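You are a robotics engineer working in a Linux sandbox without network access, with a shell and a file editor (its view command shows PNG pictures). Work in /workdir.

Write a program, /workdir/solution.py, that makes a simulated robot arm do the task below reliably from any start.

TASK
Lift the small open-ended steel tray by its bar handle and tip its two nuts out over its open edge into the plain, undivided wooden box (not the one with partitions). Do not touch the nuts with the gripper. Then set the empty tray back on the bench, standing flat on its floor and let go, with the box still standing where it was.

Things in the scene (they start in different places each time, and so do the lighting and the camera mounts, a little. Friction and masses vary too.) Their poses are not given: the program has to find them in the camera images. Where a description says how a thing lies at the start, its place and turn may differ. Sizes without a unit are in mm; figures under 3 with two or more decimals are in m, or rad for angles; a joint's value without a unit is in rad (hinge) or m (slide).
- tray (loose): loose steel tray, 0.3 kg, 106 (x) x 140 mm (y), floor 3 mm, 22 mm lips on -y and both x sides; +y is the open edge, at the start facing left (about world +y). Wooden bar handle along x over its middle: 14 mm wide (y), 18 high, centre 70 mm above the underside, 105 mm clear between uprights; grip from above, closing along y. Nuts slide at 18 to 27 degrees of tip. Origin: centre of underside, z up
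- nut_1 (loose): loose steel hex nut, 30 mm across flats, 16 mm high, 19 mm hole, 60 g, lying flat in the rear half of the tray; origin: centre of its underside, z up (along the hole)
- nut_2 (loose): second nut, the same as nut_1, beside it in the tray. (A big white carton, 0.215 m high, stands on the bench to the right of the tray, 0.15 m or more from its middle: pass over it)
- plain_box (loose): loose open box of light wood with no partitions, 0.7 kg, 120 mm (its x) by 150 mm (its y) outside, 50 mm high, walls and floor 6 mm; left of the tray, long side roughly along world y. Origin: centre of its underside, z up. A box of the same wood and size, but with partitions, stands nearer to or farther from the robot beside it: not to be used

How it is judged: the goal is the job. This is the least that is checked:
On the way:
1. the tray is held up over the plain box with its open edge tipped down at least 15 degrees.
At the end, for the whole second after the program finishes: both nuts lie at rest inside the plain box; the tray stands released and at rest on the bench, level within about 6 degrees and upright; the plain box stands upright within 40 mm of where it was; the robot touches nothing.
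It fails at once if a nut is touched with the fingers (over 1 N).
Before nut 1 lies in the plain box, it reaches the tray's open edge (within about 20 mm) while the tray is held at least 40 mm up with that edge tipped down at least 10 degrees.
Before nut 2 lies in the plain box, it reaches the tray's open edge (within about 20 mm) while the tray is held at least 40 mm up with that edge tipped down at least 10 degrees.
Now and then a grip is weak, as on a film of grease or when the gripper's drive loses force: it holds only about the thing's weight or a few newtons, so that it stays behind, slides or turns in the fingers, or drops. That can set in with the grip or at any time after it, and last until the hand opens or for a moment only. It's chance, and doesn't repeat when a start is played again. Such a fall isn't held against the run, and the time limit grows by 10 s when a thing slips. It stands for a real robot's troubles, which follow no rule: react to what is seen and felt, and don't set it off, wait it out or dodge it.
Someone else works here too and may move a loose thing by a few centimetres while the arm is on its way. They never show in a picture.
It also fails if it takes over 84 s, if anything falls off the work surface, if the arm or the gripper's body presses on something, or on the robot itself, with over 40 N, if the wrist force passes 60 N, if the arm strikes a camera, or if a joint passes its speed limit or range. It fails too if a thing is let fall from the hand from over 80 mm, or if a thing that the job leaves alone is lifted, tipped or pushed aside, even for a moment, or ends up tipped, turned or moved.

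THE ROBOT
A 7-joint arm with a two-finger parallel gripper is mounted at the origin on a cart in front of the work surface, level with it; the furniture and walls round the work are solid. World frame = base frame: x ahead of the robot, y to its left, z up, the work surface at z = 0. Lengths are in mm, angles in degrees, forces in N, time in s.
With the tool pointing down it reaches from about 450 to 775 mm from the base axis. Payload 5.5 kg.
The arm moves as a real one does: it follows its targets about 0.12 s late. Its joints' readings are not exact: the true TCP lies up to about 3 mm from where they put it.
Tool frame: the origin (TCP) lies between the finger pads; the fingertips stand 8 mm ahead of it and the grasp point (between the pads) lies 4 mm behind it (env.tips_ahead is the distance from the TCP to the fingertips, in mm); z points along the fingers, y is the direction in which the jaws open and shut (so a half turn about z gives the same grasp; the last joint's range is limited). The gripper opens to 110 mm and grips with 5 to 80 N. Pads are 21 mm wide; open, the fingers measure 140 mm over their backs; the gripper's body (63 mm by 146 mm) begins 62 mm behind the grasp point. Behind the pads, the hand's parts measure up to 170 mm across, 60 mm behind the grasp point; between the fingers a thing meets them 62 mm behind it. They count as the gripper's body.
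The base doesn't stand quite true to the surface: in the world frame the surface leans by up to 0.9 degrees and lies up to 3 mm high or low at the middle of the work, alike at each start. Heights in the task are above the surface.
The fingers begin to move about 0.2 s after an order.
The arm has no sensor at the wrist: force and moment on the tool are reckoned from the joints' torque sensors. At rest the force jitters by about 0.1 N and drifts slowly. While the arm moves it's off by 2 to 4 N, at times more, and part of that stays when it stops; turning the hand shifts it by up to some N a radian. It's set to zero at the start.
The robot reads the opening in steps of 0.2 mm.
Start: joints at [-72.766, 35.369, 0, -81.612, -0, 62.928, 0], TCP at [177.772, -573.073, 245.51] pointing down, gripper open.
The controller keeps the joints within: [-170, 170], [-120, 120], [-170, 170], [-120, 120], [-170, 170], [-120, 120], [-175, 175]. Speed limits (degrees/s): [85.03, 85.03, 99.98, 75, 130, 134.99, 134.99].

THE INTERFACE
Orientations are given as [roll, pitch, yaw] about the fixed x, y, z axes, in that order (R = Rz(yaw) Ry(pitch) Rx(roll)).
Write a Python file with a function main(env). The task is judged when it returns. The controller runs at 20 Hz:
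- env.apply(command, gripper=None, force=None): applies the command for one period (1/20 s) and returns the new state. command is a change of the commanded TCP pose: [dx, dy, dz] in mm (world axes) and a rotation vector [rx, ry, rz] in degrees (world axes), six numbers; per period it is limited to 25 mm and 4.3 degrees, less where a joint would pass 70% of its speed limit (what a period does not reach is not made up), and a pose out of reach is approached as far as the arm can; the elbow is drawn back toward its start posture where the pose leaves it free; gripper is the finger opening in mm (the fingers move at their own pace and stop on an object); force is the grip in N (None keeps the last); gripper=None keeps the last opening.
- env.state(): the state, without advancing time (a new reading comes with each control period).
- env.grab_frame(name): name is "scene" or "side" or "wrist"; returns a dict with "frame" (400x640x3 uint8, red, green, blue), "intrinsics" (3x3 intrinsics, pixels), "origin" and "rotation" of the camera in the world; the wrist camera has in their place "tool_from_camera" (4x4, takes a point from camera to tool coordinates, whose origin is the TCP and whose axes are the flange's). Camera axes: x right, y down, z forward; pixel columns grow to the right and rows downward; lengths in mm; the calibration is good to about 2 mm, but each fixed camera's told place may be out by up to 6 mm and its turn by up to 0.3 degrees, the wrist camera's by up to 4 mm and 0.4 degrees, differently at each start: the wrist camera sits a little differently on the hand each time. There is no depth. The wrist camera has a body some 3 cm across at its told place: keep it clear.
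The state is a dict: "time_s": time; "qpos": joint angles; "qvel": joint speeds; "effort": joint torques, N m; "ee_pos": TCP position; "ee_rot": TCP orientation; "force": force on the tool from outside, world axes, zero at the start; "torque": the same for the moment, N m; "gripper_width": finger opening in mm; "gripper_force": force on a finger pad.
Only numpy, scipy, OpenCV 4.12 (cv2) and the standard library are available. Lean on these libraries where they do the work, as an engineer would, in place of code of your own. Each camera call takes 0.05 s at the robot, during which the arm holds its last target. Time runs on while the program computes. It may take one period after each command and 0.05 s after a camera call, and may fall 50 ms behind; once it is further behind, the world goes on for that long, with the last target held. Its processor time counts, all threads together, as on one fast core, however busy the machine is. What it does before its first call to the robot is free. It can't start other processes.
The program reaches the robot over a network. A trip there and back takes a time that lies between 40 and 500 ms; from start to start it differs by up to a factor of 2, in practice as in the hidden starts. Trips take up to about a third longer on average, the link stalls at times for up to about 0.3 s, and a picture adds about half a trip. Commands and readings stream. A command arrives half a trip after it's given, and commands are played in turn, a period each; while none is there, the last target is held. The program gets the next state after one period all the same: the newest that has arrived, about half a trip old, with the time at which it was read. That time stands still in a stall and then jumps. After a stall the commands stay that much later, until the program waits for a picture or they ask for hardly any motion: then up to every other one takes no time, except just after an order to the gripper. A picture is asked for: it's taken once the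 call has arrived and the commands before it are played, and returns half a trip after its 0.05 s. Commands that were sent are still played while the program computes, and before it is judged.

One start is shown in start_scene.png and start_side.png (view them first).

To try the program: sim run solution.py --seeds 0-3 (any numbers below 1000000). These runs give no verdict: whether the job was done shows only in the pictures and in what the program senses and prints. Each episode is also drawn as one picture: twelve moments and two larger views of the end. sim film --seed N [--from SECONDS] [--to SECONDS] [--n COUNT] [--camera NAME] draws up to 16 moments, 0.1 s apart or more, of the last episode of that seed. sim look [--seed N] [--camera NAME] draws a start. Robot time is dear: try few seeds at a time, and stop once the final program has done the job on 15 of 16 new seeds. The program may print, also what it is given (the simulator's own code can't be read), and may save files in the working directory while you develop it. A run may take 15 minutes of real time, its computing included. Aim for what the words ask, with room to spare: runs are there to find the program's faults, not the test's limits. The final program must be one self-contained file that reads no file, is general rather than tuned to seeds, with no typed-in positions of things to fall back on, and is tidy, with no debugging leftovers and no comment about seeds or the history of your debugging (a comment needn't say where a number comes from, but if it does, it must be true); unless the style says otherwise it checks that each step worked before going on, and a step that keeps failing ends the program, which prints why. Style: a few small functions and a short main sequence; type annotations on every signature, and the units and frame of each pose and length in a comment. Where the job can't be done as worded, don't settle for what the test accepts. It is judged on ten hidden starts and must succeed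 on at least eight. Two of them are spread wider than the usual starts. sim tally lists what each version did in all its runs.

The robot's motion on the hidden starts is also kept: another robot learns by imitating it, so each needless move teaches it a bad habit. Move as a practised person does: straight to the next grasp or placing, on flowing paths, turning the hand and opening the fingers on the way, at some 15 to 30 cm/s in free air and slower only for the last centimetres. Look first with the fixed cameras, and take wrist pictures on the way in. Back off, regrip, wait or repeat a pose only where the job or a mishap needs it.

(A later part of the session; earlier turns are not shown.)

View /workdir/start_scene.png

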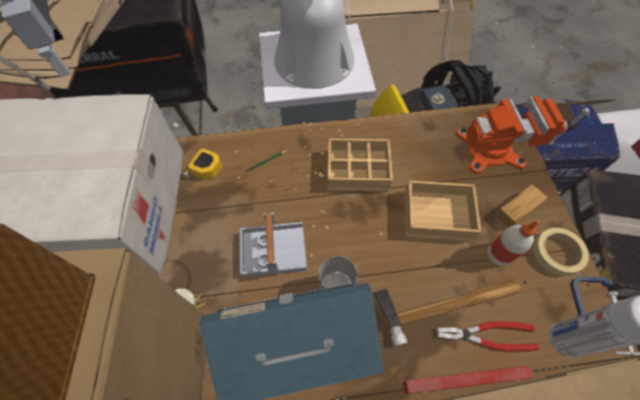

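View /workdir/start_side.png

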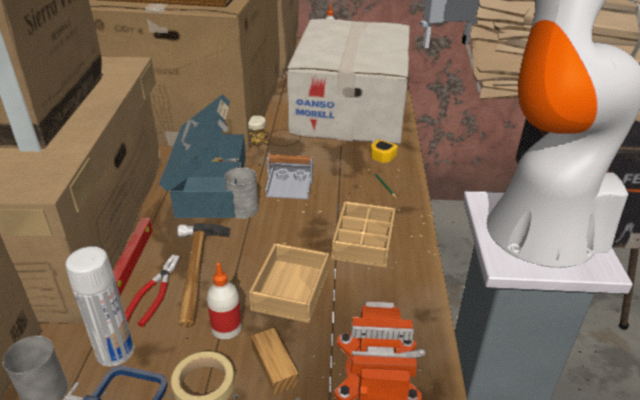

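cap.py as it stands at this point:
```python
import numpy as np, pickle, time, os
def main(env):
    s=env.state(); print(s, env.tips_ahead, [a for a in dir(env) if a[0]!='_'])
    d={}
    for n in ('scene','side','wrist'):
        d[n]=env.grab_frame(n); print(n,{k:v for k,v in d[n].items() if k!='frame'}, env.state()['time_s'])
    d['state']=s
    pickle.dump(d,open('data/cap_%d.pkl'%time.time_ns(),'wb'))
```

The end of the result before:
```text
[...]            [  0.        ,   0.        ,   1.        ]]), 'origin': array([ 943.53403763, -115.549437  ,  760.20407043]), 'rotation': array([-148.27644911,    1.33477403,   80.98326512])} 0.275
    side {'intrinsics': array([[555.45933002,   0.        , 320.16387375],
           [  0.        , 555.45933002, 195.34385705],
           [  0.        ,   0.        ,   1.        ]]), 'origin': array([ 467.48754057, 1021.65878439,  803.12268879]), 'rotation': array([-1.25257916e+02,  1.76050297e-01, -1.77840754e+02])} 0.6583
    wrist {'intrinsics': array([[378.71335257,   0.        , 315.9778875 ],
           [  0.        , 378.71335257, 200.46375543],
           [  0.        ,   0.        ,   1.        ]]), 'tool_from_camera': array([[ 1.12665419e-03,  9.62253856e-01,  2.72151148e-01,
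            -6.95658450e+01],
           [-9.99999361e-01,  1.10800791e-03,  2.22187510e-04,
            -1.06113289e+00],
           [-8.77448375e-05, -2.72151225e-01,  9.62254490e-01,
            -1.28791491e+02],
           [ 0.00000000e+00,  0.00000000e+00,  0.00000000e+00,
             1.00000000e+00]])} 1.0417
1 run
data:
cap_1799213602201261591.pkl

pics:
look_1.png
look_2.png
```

```bash
cd /workdir; mv data/cap_*.pkl data/first.pkl; cat > util.py <<'E'
import numpy as np, cv2, pickle
from scipy.spatial.transform import Rotation as R
def cam(f): return f['intrinsics'],R.from_euler('xyz',f['rotation'],degrees=True).as_matrix(),f['origin']
def ray(f,uv):
    K,Rm,o=cam(f); d=Rm@np.linalg.solve(K,[*uv,1]); return o,d/np.linalg.norm(d)
def onz(f,uv,z):
    o,d=ray(f,uv); return o+d*(z-o[2])/d[2]
def tri(a,ua,b,ub):
    o,d=ray(a,ua);p,e=ray(b,ub); t=np.linalg.lstsq(np.c_[d,-e],p-o,rcond=None)[0]; return (o+d*t[0]+p+e*t[1])/2, np.linalg.norm(o+d*t[0]-p-e*t[1])
E
python3 -c "
from util import *
d=pickle.load(open('data/first.pkl','rb'))
a=d['scene']['frame'][100:340,180:560,::-1]; b=d['side']['frame'][90:330,100:480,::-1]
cv2.imwrite('pics/z.png',np.vstack([cv2.resize(x,None,fx=3,fy=3,interpolation=cv2.INTER_CUBIC) for x in (a,b)]))
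cv2.imwrite('pics/w.png',np.hstack([d[n]['frame'][:,:,::-1] for n in ('scene','side','wrist')]))
"
```

View /workdir/pics/z.png

View /workdir/pics/w.png

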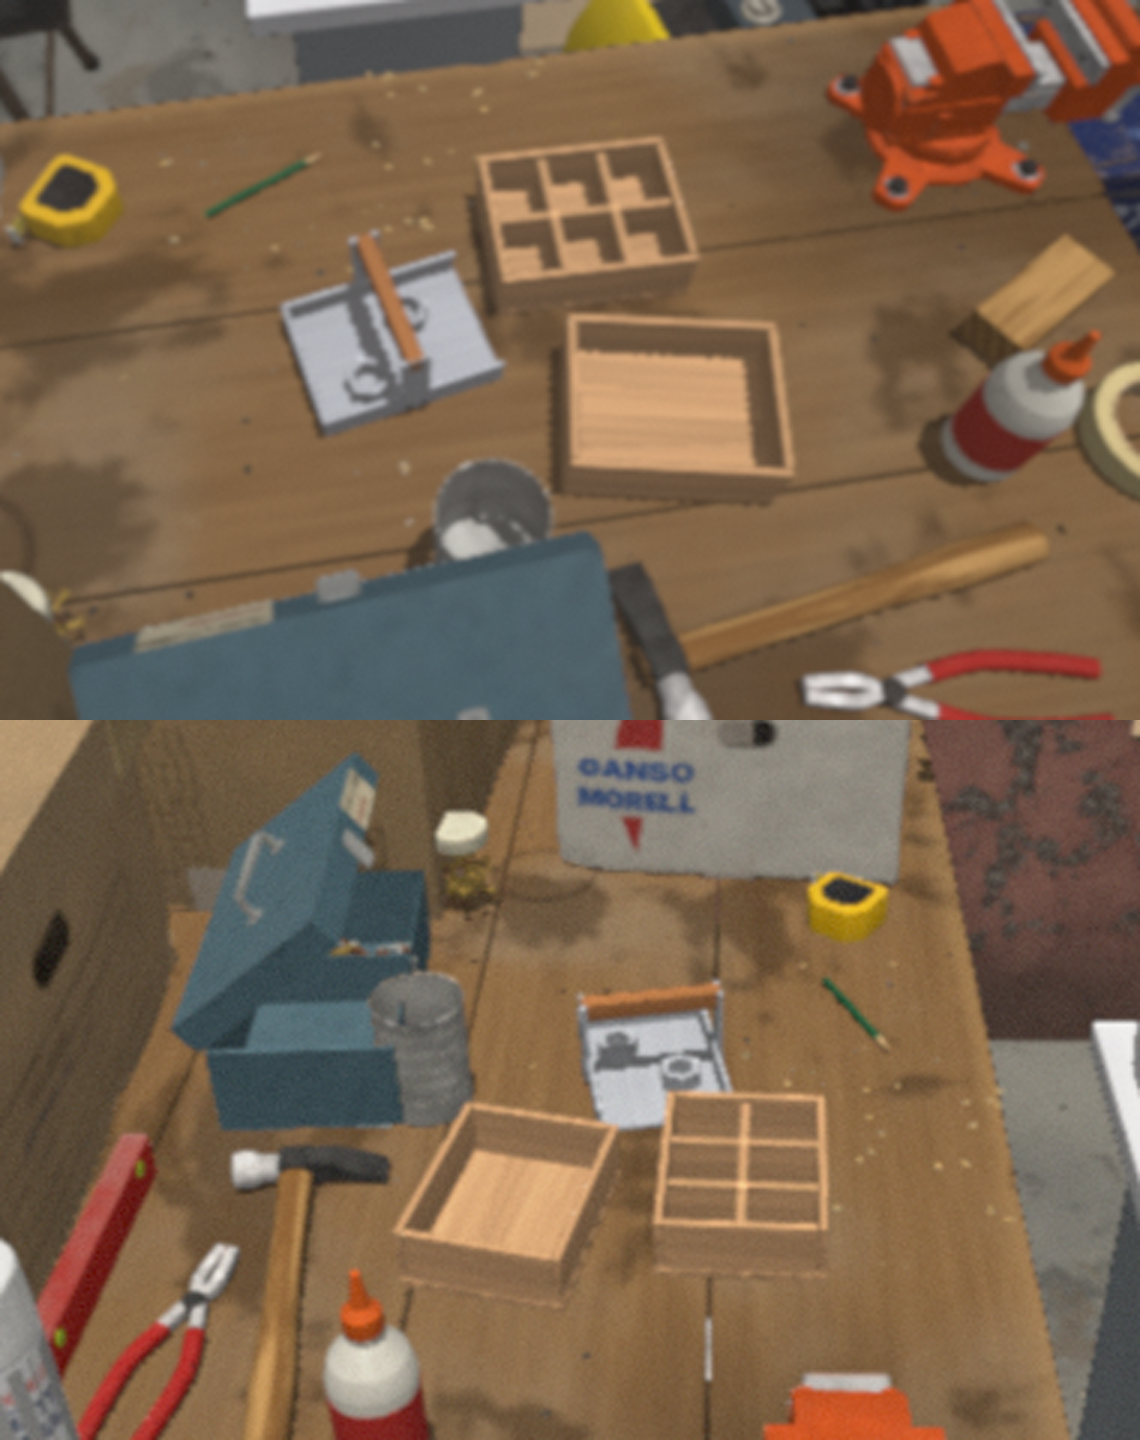

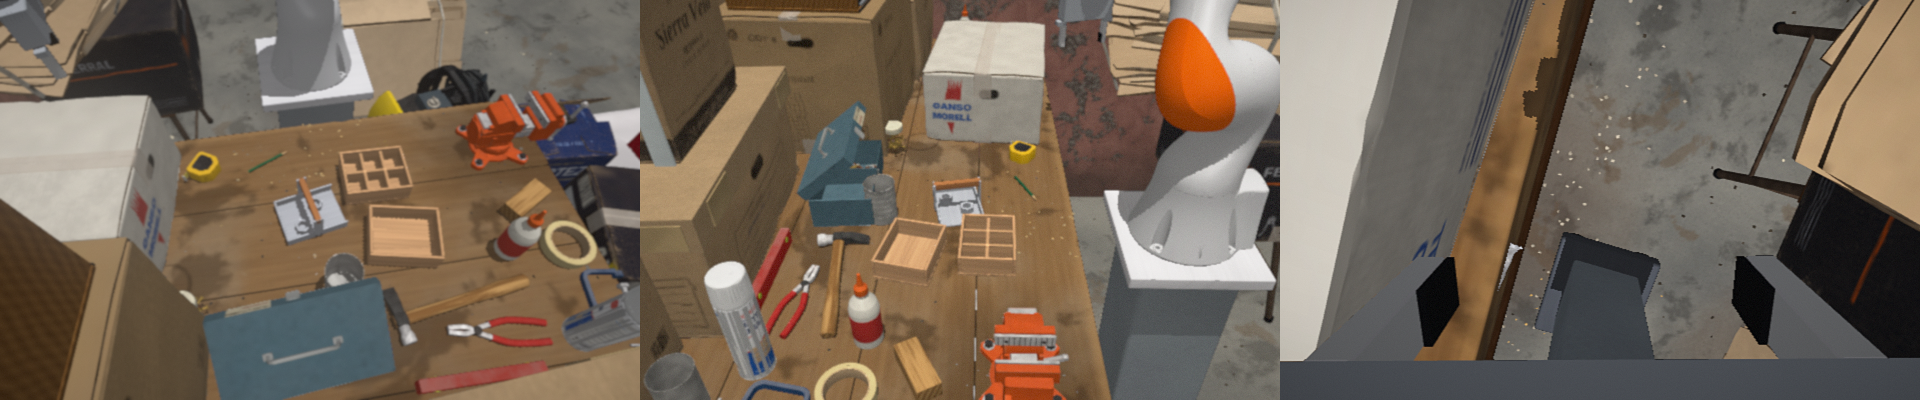

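```bash
cd /workdir; python3 -c "
from util import *
np.set_printoptions(precision=1,suppress=True)
d=pickle.load(open('data/first.pkl','rb')); a=d['scene'];b=d['side']
A=lambda u,v:(180+(u+.5)/3-.5,100+(v+.5)/3-.5)
B=lambda u,v:(100+(u+.5)/3-.5,90+(v-720+.5)/3-.5)
for n,p,q in [('h1',(365,238),(716,992)),('h2',(415,360),(584,1002)),('box',(570,316),(616,1128)),('box',(775,323),(566,1262)),('box',(793,473),(397,1232)),('box',(567,467),(469,1105)),('tin',(493,515),(417,1000)),('lid',(592,535),(315,925)),('lid',(75,655),(358,757)),('glue',(1095,335),(354,1272)),('tape',(68,190),(847,890)),('part',(478,157),(824,1097))]:
  print(n,*tri(a,A(*p),b,B(*q)))
print('carton',tri(a,(150,95),b,(405,79)),tri(a,(120,238),b,(283,72)))
print(onz(b,(283,72),215),onz(b,(405,79),215),onz(b,(402,25),215),onz(b,(300,20),215))
print('vise',onz(a,(490,160),0),tri(a,(505,100),b,(375,310)))
"
```

```text
h1 [464.1 -84.1  69.6] 9.985020933399769
h2 [569.5 -64.7  68.9] 5.647045421382657
box [536.9  56.5  39.5] 6.868083442484199
box [564.3 202.5  38.2] 0.5751146185017534
box [681.2 176.3  38.4] 2.7476103354612746
box [650.9  27.4  34.6] 4.8447309770833815
tin [695.9 -35.8  86.8] 4.69188449304377
lid [752.5   4.2 178.7] 10.398711888632077
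lid [ 772.3 -268.9  180.3] 11.518381273151443
glue [667.3 339.  154.6] 2.305797875228
tape [ 346.9 -314.1   31. ] 7.576166120798769
part [381.9  17.4  43.5] 8.398869527445214
carton (array([ 292.6, -374.2,  206.1]), np.float64(11.624877676730922)) (array([ 622.6, -401.3,  206.6]), np.float64(4.193625215917249))
[ 621.6 -377.6  215. ] [ 299.7 -341.3  215. ] [ 272.  -772.4  215. ] [ 605.4 -813.7  215. ]
vise [433.8 391.2   0. ] (array([393.8, 393.8, 146.3]), np.float64(28.01163864233609))
```

```bash
cd /workdir; cat > cap.py <<'E'
import numpy as np, pickle, time
from scipy.spatial.transform import Rotation as R
from scipy.interpolate import CubicSpline
def main(env):
    s=env.state(); log=[]; shots=[]
    def shot(n):
        f=env.grab_frame(n); f['name']=n; f['state']=env.state(); shots.append(f)
    shot('scene');shot('side')
    p=s['ee_pos'].copy(); r=R.from_euler('xyz',s['ee_rot'],degrees=True)
    def go(pts,r1,T):
        nonlocal p,r
        P=np.array([p]+pts); u=np.r_[0,np.cumsum(np.linalg.norm(np.diff(P,axis=0),axis=1))]
        sp=CubicSpline(u/u[-1],P); r0=r; w=(r1*r0.inv()).as_rotvec(); n=int(T*20)
        for i in range(1,n+1):
            t=i/n; t=t*t*(3-2*t); q=sp(t); rr=R.from_rotvec(w*t)*r0
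            st=env.apply(np.r_[q-p,(rr*r.inv()).as_rotvec(degrees=True)],gripper=60); p=q;r=rr; log.append((p,r.as_rotvec(),st))
    def hold(n):
        for i in range(n): log.append((p,r.as_rotvec(),env.apply(np.zeros(6))))
    D=R.from_euler('xyz',[180,0,180],degrees=True)
    go([[330,-400,285],[520,-130,230]],D,3); shot('wrist'); hold(8); shot('wrist')
    go([[540,100,230]],D,1.3); hold(6); shot('wrist'); shot('scene'); shot('side')
    pickle.dump((shots,log),open('data/cap_%d.pkl'%time.time_ns(),'wb'))
    for f in shots: print(f['name'],f['state']['time_s'],f['state']['ee_pos'],f['state']['ee_rot'],f['state']['force'])
E
sim run cap.py --seeds 1-6; ls data pics
```

```text
seed 1: ran (9.02 s)
  peaks (forces smoothed over 0.04 s; joint_speed as a share of its limit): {'wrist_N': 1.6, 'joint_speed': 0.34}
  printed:
    scene 0.2667 [ 177.77265774 -573.06849221  245.5069115 ] [1.79999539e+02 9.06972538e-02 1.07234444e+02] [-0.07925082  0.05829664 -0.03004824]
    side 0.6417 [ 177.77811661 -573.07172368  245.50856763] [1.79999471e+02 9.10962691e-02 1.07235067e+02] [-0.00648577  0.08574398  0.08084794]
    wrist 4.0583 [ 519.90959152 -130.08715048  230.04585548] [ 1.79997529e+02 -1.68433192e-03  1.79981510e+02] [1.38990664 6.40997249 0.29644233]
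    wrist 4.8583 [ 520.00269392 -129.99134087  230.00277884] [-1.79999321e+02  6.20986908e-04 -1.79999613e+02] [ 1.01790782  6.54851782 -0.05057062]
    wrist 6.8417 [539.99342719 100.00217831 230.00104418] [-1.79999515e+02 -5.25830176e-05 -1.79999802e+02] [ 3.2183877   6.07447334 -0.15221651]
    scene 7.2417 [539.99944575  99.99605482 230.00205523] [1.79999980e+02 1.37079957e-04 1.79999012e+02] [ 3.59738964  6.04119721 -0.08304054]
    side 7.6167 [540.00183893  99.99171302 230.00592018] [-1.79999882e+02  1.17745346e-03  1.79999086e+02] [ 3.31573479  6.18788041 -0.04608365]
seed 2: ran (8.56 s)
  peaks (forces smoothed over 0.04 s; joint_speed as a share of its limit): {'wrist_N': 1.6, 'joint_speed': 0.34}
  printed:
    scene 0.225 [ 177.77091644 -573.07355047  245.50542281] [1.79999801e+02 9.10092877e-02 1.07233244e+02] [-0.12923286 -0.07845349 -0.12355483]
    side 0.5583 [ 177.77266529 -573.0744705   245.51163464] [1.79999846e+02 9.16838585e-02 1.07233893e+02] [ 0.11937425 -0.23225729 -0.05160064]
    wrist 3.875 [ 519.83176675 -130.19962763  230.09984725] [ 1.79996471e+02 -1.40538400e-03  1.79963537e+02] [-0.84552282  1.55395598  1.16097418]
    wrist 4.6 [ 519.99028702 -129.99842645  230.00049306] [-1.79999392e+02 -4.04622985e-04  1.79999582e+02] [-0.61715062  1.22734866  1.74324726]
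    wrist 6.5333 [539.99248444  99.99721383 230.00077197] [-1.79999649e+02  6.81924881e-04  1.79998801e+02] [ 1.09842252 -0.05685422 -0.34567118]
    scene 6.8583 [539.99265872 100.00371188 229.9982348 ] [1.79999538e+02 5.28279881e-04 1.79999786e+02] [ 1.12194672  0.01493905 -0.46401939]
    side 7.1667 [539.99920998  99.99490404 230.00634878] [-1.79999781e+02  1.57391290e-03  1.79999654e+02] [ 1.13616587 -0.08327033 -0.63946261]
seed 3: ran (8.92 s)
  peaks (forces smoothed over 0.04 s; joint_speed as a share of its limit): {'wrist_N': 1.6, 'joint_speed': 0.34}
  printed:
    scene 0.2583 [ 177.77124593 -573.06905226  245.50832185] [-1.79999579e+02  9.04622726e-02  1.07234773e+02] [-0.0333021   0.06058657 -0.04135905]
    side 0.6167 [ 177.77624608 -573.0727294   245.50484955] [-1.79999907e+02  9.08496710e-02  1.07235185e+02] [-0.03997105 -0.12057411  0.14872903]
    wrist 4.0083 [ 519.89288861 -130.1126949   230.05613426] [ 1.79997681e+02 -1.83247868e-03  1.79977574e+02] [-1.79718487  0.12763524 -1.48861557]
    wrist 4.7833 [ 520.00045371 -129.98610064  230.00325589] [-1.79998917e+02  2.52759044e-04 -1.79998484e+02] [-2.4755725  -0.14734997 -1.20536932]
    wrist 6.7583 [539.99504311 100.00209943 229.99932079] [-1.79998994e+02 -1.58495036e-05 -1.79999936e+02] [-1.8405518  -0.19319569 -0.5081093 ]
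    scene 7.1417 [539.99428522  99.99953258 229.99858136] [-1.79999645e+02 -3.08866827e-04 -1.79999884e+02] [-2.2639279  -0.2738501  -0.38357423]
    side 7.5083 [539.99809386 100.00917292 230.00173644] [ 1.79999910e+02  4.44549749e-04 -1.79999444e+02] [-2.18459108 -0.52457452 -0.61943602]
seed 4: ran (8.97 s)
  peaks (forces smoothed over 0.04 s; joint_speed as a share of its limit): {'wrist_N': 1.54, 'joint_speed': 0.34}
  printed:
    scene 0.275 [ 177.77174481 -573.07766041  245.50987741] [-1.79999846e+02  9.17765083e-02  1.07233955e+02] [ 0.0409464  -0.0586194  -0.08063234]
    side 0.6583 [ 177.77995403 -573.06952613  245.50753558] [1.79999781e+02 9.11406815e-02 1.07235360e+02] [-0.04781145 -0.02637969 -0.18270625]
    wrist 3.9667 [ 519.6054225  -130.54209122  230.24701885] [ 1.79994261e+02 -2.68870904e-03  1.79908490e+02] [ 5.05565323 -0.08753737 -0.09531487]
    wrist 4.825 [ 520.00201062 -129.98112702  230.00563531] [-1.79999580e+02  2.99502435e-04 -1.79999731e+02] [ 4.87778284 -0.98064128  0.2337834 ]
    wrist 6.8167 [539.99261822 100.01026994 229.99913545] [-1.79999854e+02  4.55194200e-05  1.79998968e+02] [ 5.06505365 -1.6230314   0.42332194]
    scene 7.2 [539.99516005  99.99926262 229.99762531] [-1.79999600e+02 -3.36973046e-04  1.79998660e+02] [ 5.22804957 -1.85373431  0.73936182]
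    side 7.575 [539.9969663  100.00812783 230.00103932] [-1.79999822e+02  3.18667703e-04  1.79999958e+02] [ 5.27029768 -1.71982463  0.59786092]
seed 5: ran (9.01 s)
  peaks (forces smoothed over 0.04 s; joint_speed as a share of its limit): {'wrist_N': 1.61, 'joint_speed': 0.34}
  printed:
    scene 0.275 [ 177.7724386  -573.07348016  245.51106968] [-1.79999950e+02  9.13009646e-02  1.07234364e+02] [-0.06007406 -0.09983915  0.03958647]
    side 0.6333 [ 177.77172905 -573.07144772  245.50867242] [-1.79999981e+02  9.10278641e-02  1.07234608e+02] [-0.02939411  0.08379341 -0.06244213]
    wrist 4.0667 [ 519.91931748 -130.08301571  230.04043867] [ 1.79999054e+02 -1.91808005e-03  1.79983482e+02] [-1.97998719 -4.3495402   1.28191195]
    wrist 4.85 [ 519.99802279 -129.99115305  230.0032611 ] [-1.79999552e+02 -5.52192337e-06  1.79998589e+02] [-1.70053038 -4.70889155  1.27961149]
    wrist 6.8667 [539.99679579 100.00744741 230.00485623] [-1.79999418e+02  4.18882016e-04  1.79999839e+02] [-0.16181113 -3.61338976  0.16320063]
    scene 7.225 [539.99340334  99.99505539 230.00350486] [-1.79999353e+02 -2.60912994e-04  1.79999351e+02] [-0.15944143 -3.67817582 -0.03695872]
    side 7.6 [539.99222115 100.00326589 229.99827589] [ 1.79999929e+02 -8.11293961e-04  1.79999126e+02] [-0.24063261 -3.65822165 -0.21612307]
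seed 6: ran (8.95 s)
  peaks (forces smoothed over 0.04 s; joint_speed as a share of its limit): {'wrist_N': 2.03, 'joint_speed': 0.34}
  printed:
    scene 0.2417 [ 177.77504349 -573.07421471  245.5093469 ] [1.79999794e+02 9.12747735e-02 1.07234815e+02] [ 0.11813455 -0.1400109   0.05763689]
    side 0.5833 [ 177.77743448 -573.07170532  245.50962213] [1.79999710e+02 9.12110577e-02 1.07234704e+02] [0.06416153 0.22165954 0.1278656 ]
    wrist 4.1333 [ 519.88308255 -130.13557159  230.0634372 ] [ 1.79997100e+02 -2.12890901e-03  1.79973863e+02] [-5.32666394 -1.21047954  0.39851728]
    wrist 4.8917 [ 520.00283995 -129.98807861  229.99508414] [-1.79999944e+02 -5.15561789e-04 -1.79999333e+02] [-5.27375022 -1.78005946  0.22333054]
    wrist 6.8583 [539.99941724 100.00997607 229.99518156] [ 1.79999602e+02 -2.00138936e-04 -1.79999155e+02] [-6.23449308 -2.01475004 -0.89211779]
    scene 7.2 [540.00705903 100.00036369 230.00241817] [1.79999782e+02 7.84464397e-04 1.79999613e+02] [-6.65888206 -2.02129975 -0.765311  ]
    side 7.55 [540.00486969 100.00212464 229.99853694] [ 1.79999744e+02  3.86895950e-04 -1.79999677e+02] [-6.48913786 -2.13940504 -0.74101696]
seed 1 drawn, picture: /workdir/pics/film_7_1.png
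seed 2 drawn, picture: /workdir/pics/film_7_2.png
seed 3 drawn, picture: /workdir/pics/film_7_3.png
seed 4 drawn, picture: /workdir/pics/film_7_4.png
seed 5 drawn, picture: /workdir/pics/film_7_5.png
seed 6 drawn, picture: /workdir/pics/film_7_6.png
6 run
data:
cap_1799213685050637046.pkl
cap_1799213685368374819.pkl
cap_1799213686323178062.pkl
cap_1799213686996828926.pkl
cap_1799213694943361047.pkl
cap_1799213695080677191.pkl
first.pkl

pics:
film_7_1.png
film_7_2.png
film_7_3.png
film_7_4.png
film_7_5.png
film_7_6.png
look_1.png
look_2.png
w.png
z.png
```

```bash
cd /workdir; python3 -c "
from util import *
import glob
rows=[]
for f in sorted(glob.glob('data/cap_*')):
  s,l=pickle.load(open(f,'rb')); rows.append(np.hstack([s[i]['frame'][:,:,::-1] for i in (0,3,4)]))
cv2.imwrite('pics/z.png',np.vstack(rows[:3]));cv2.imwrite('pics/w.png',np.vstack(rows[3:]))
"
```

View /workdir/pics/z.png

View /workdir/pics/w.png

View /workdir/pics/film_7_1.png

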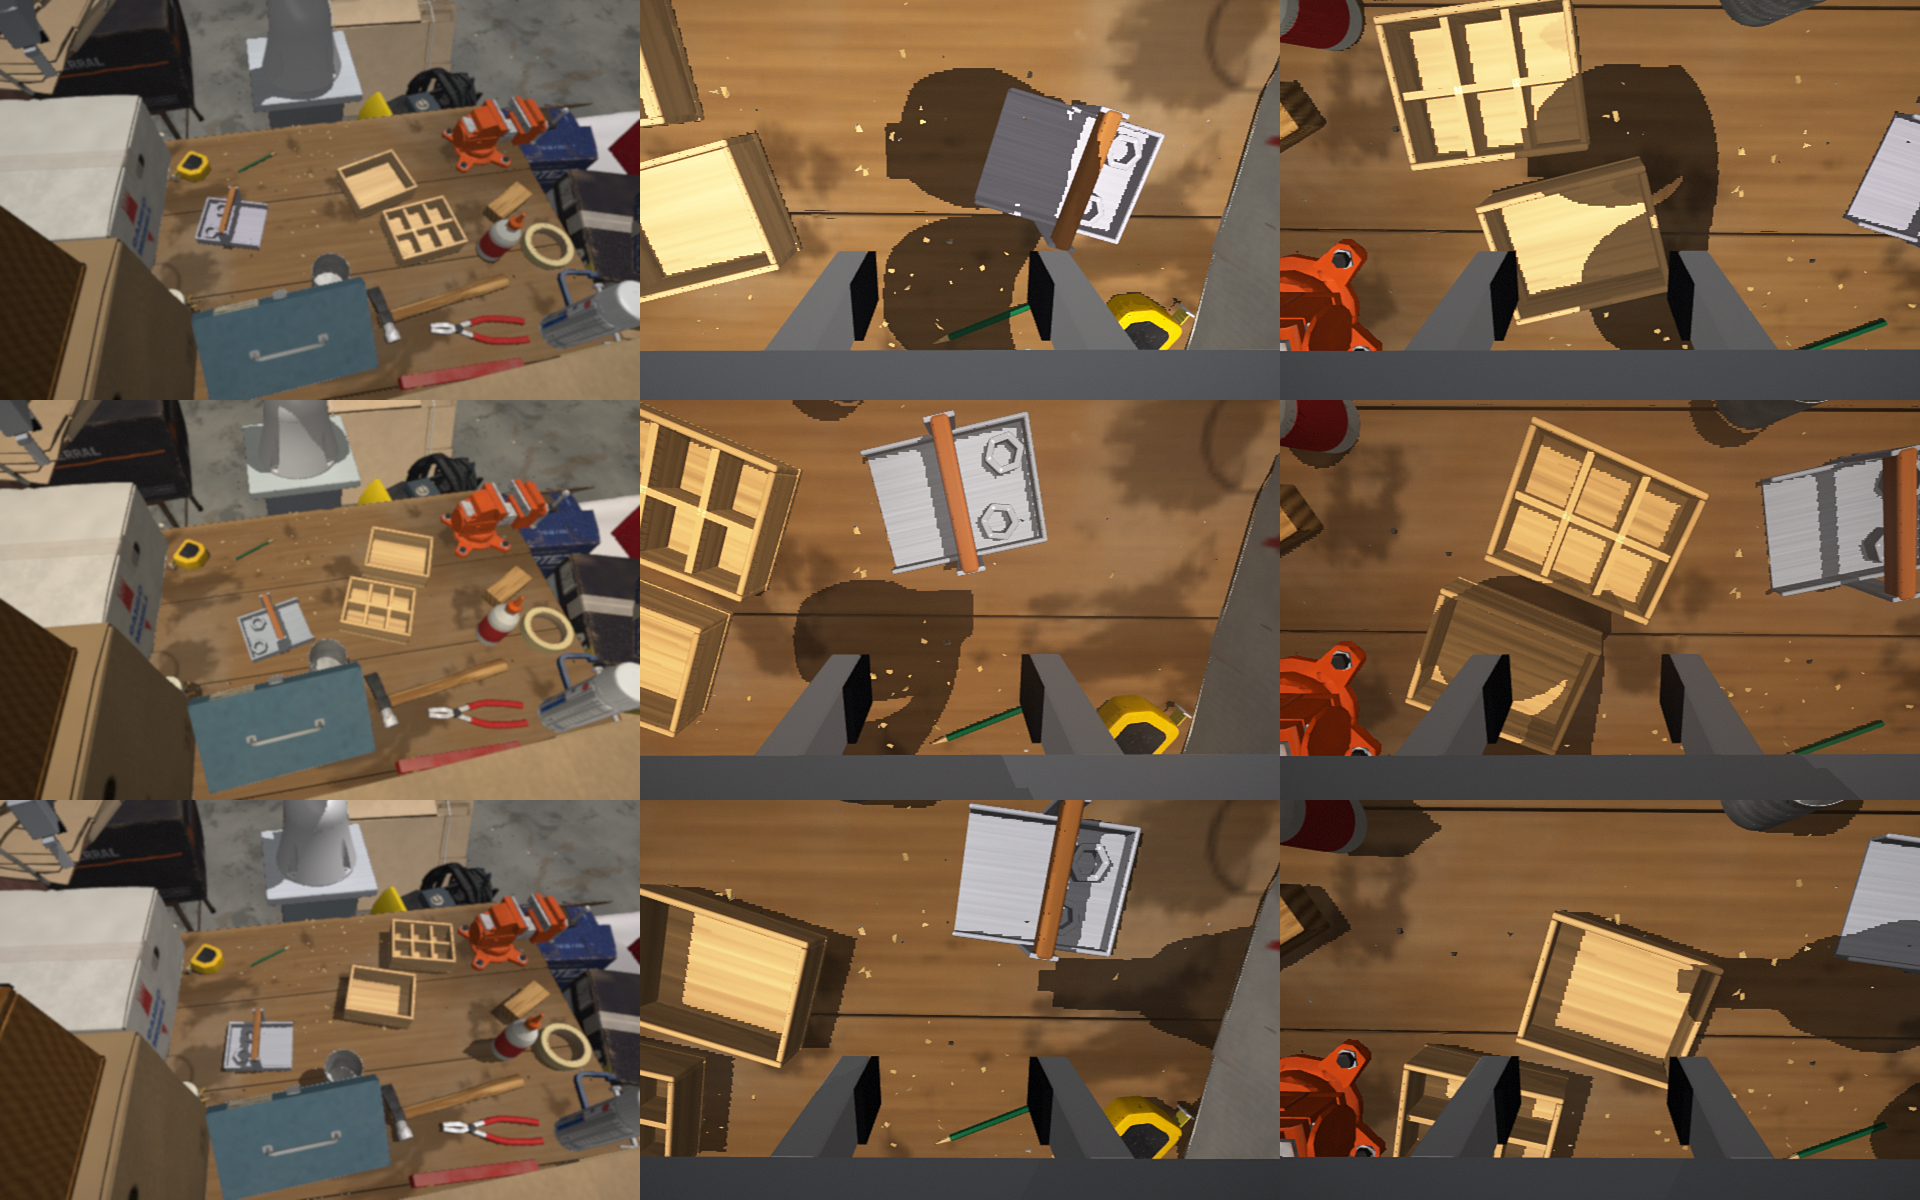

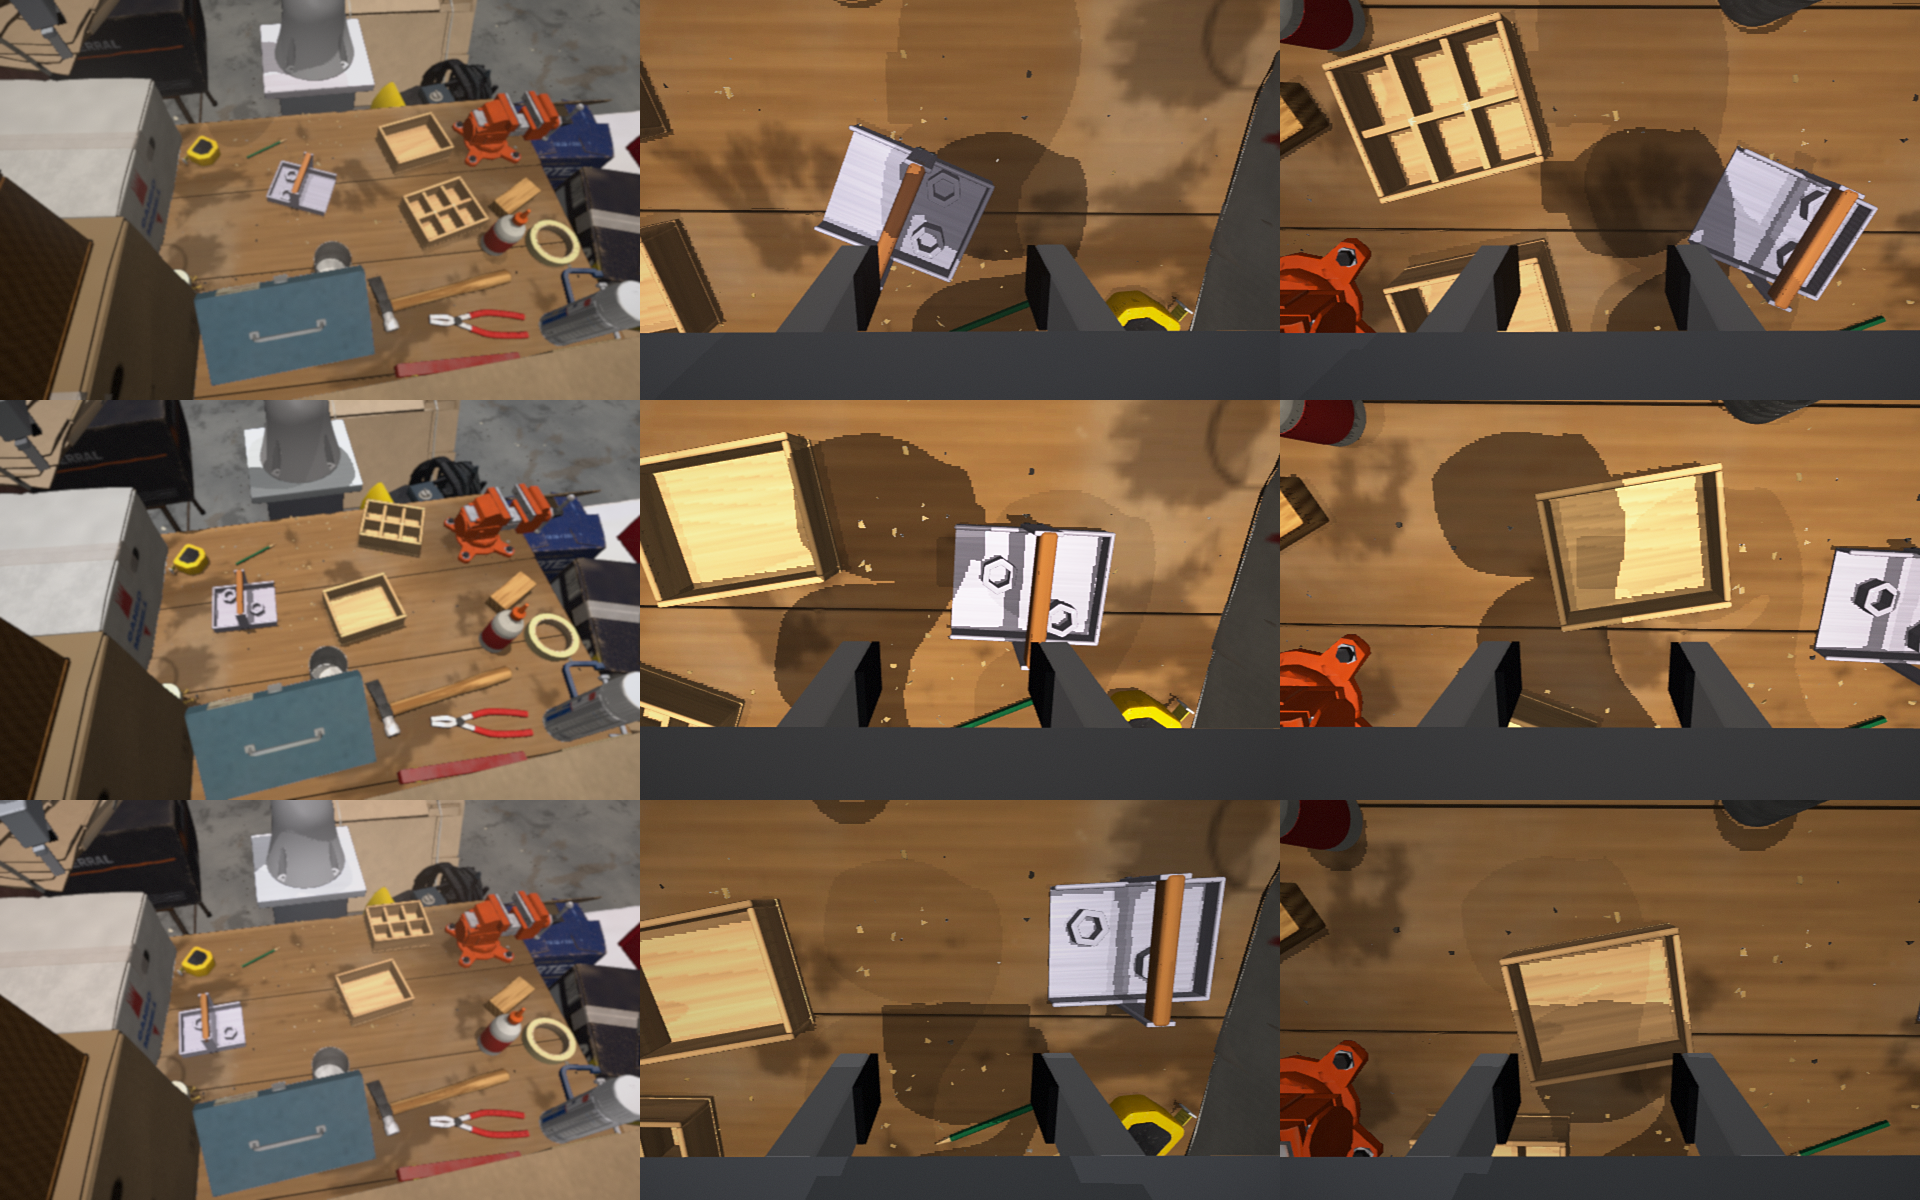

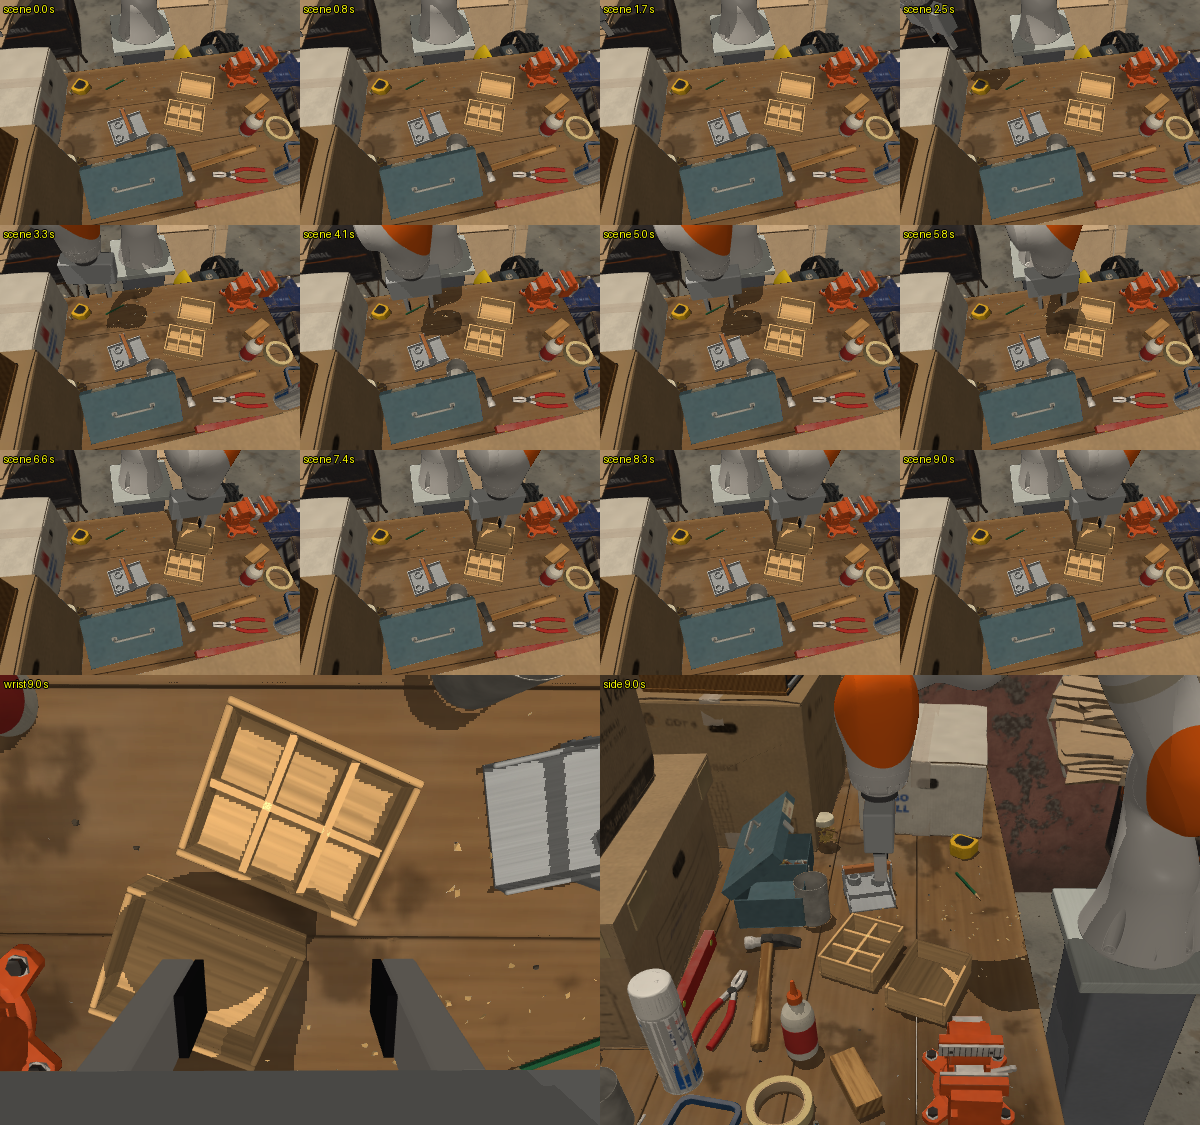

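```bash
cd /workdir; python3 -c "
from util import *
import glob
F=sorted(glob.glob('data/cap_*'))
S=[pickle.load(open(f,'rb'))[0] for f in F]
z=lambda im:cv2.resize(im[:,:,::-1],None,fx=4,fy=4,interpolation=cv2.INTER_CUBIC)
cv2.imwrite('pics/z.png',np.vstack([np.hstack([z(S[1][3]['frame'][0:190,200:420]),z(S[5][3]['frame'][50:240,390:610])]),np.hstack([z(S[3][4]['frame'][130:320,390:610]),z(S[1][4]['frame'][20:210,420:640])])]))
rows=[]
for s,i in ((S[0],0),(S[0],3),(S[3],1),(S[3],3)):
  L=np.log(cv2.GaussianBlur(s[i]['frame'].astype(np.float32),(0,0),.8)+4)
  rb=L[...,0]-L[...,2]; rg=L[...,0]-L[...,1]
  rows.append(np.hstack([np.clip(rb*160+60,0,255),np.clip(rg*300+30,0,255),np.clip((L[...,1]-2.5)*80,0,255)]))
cv2.imwrite('pics/w.png',np.vstack(rows).astype(np.uint8))
"
```

View /workdir/pics/z.png

View /workdir/pics/w.png

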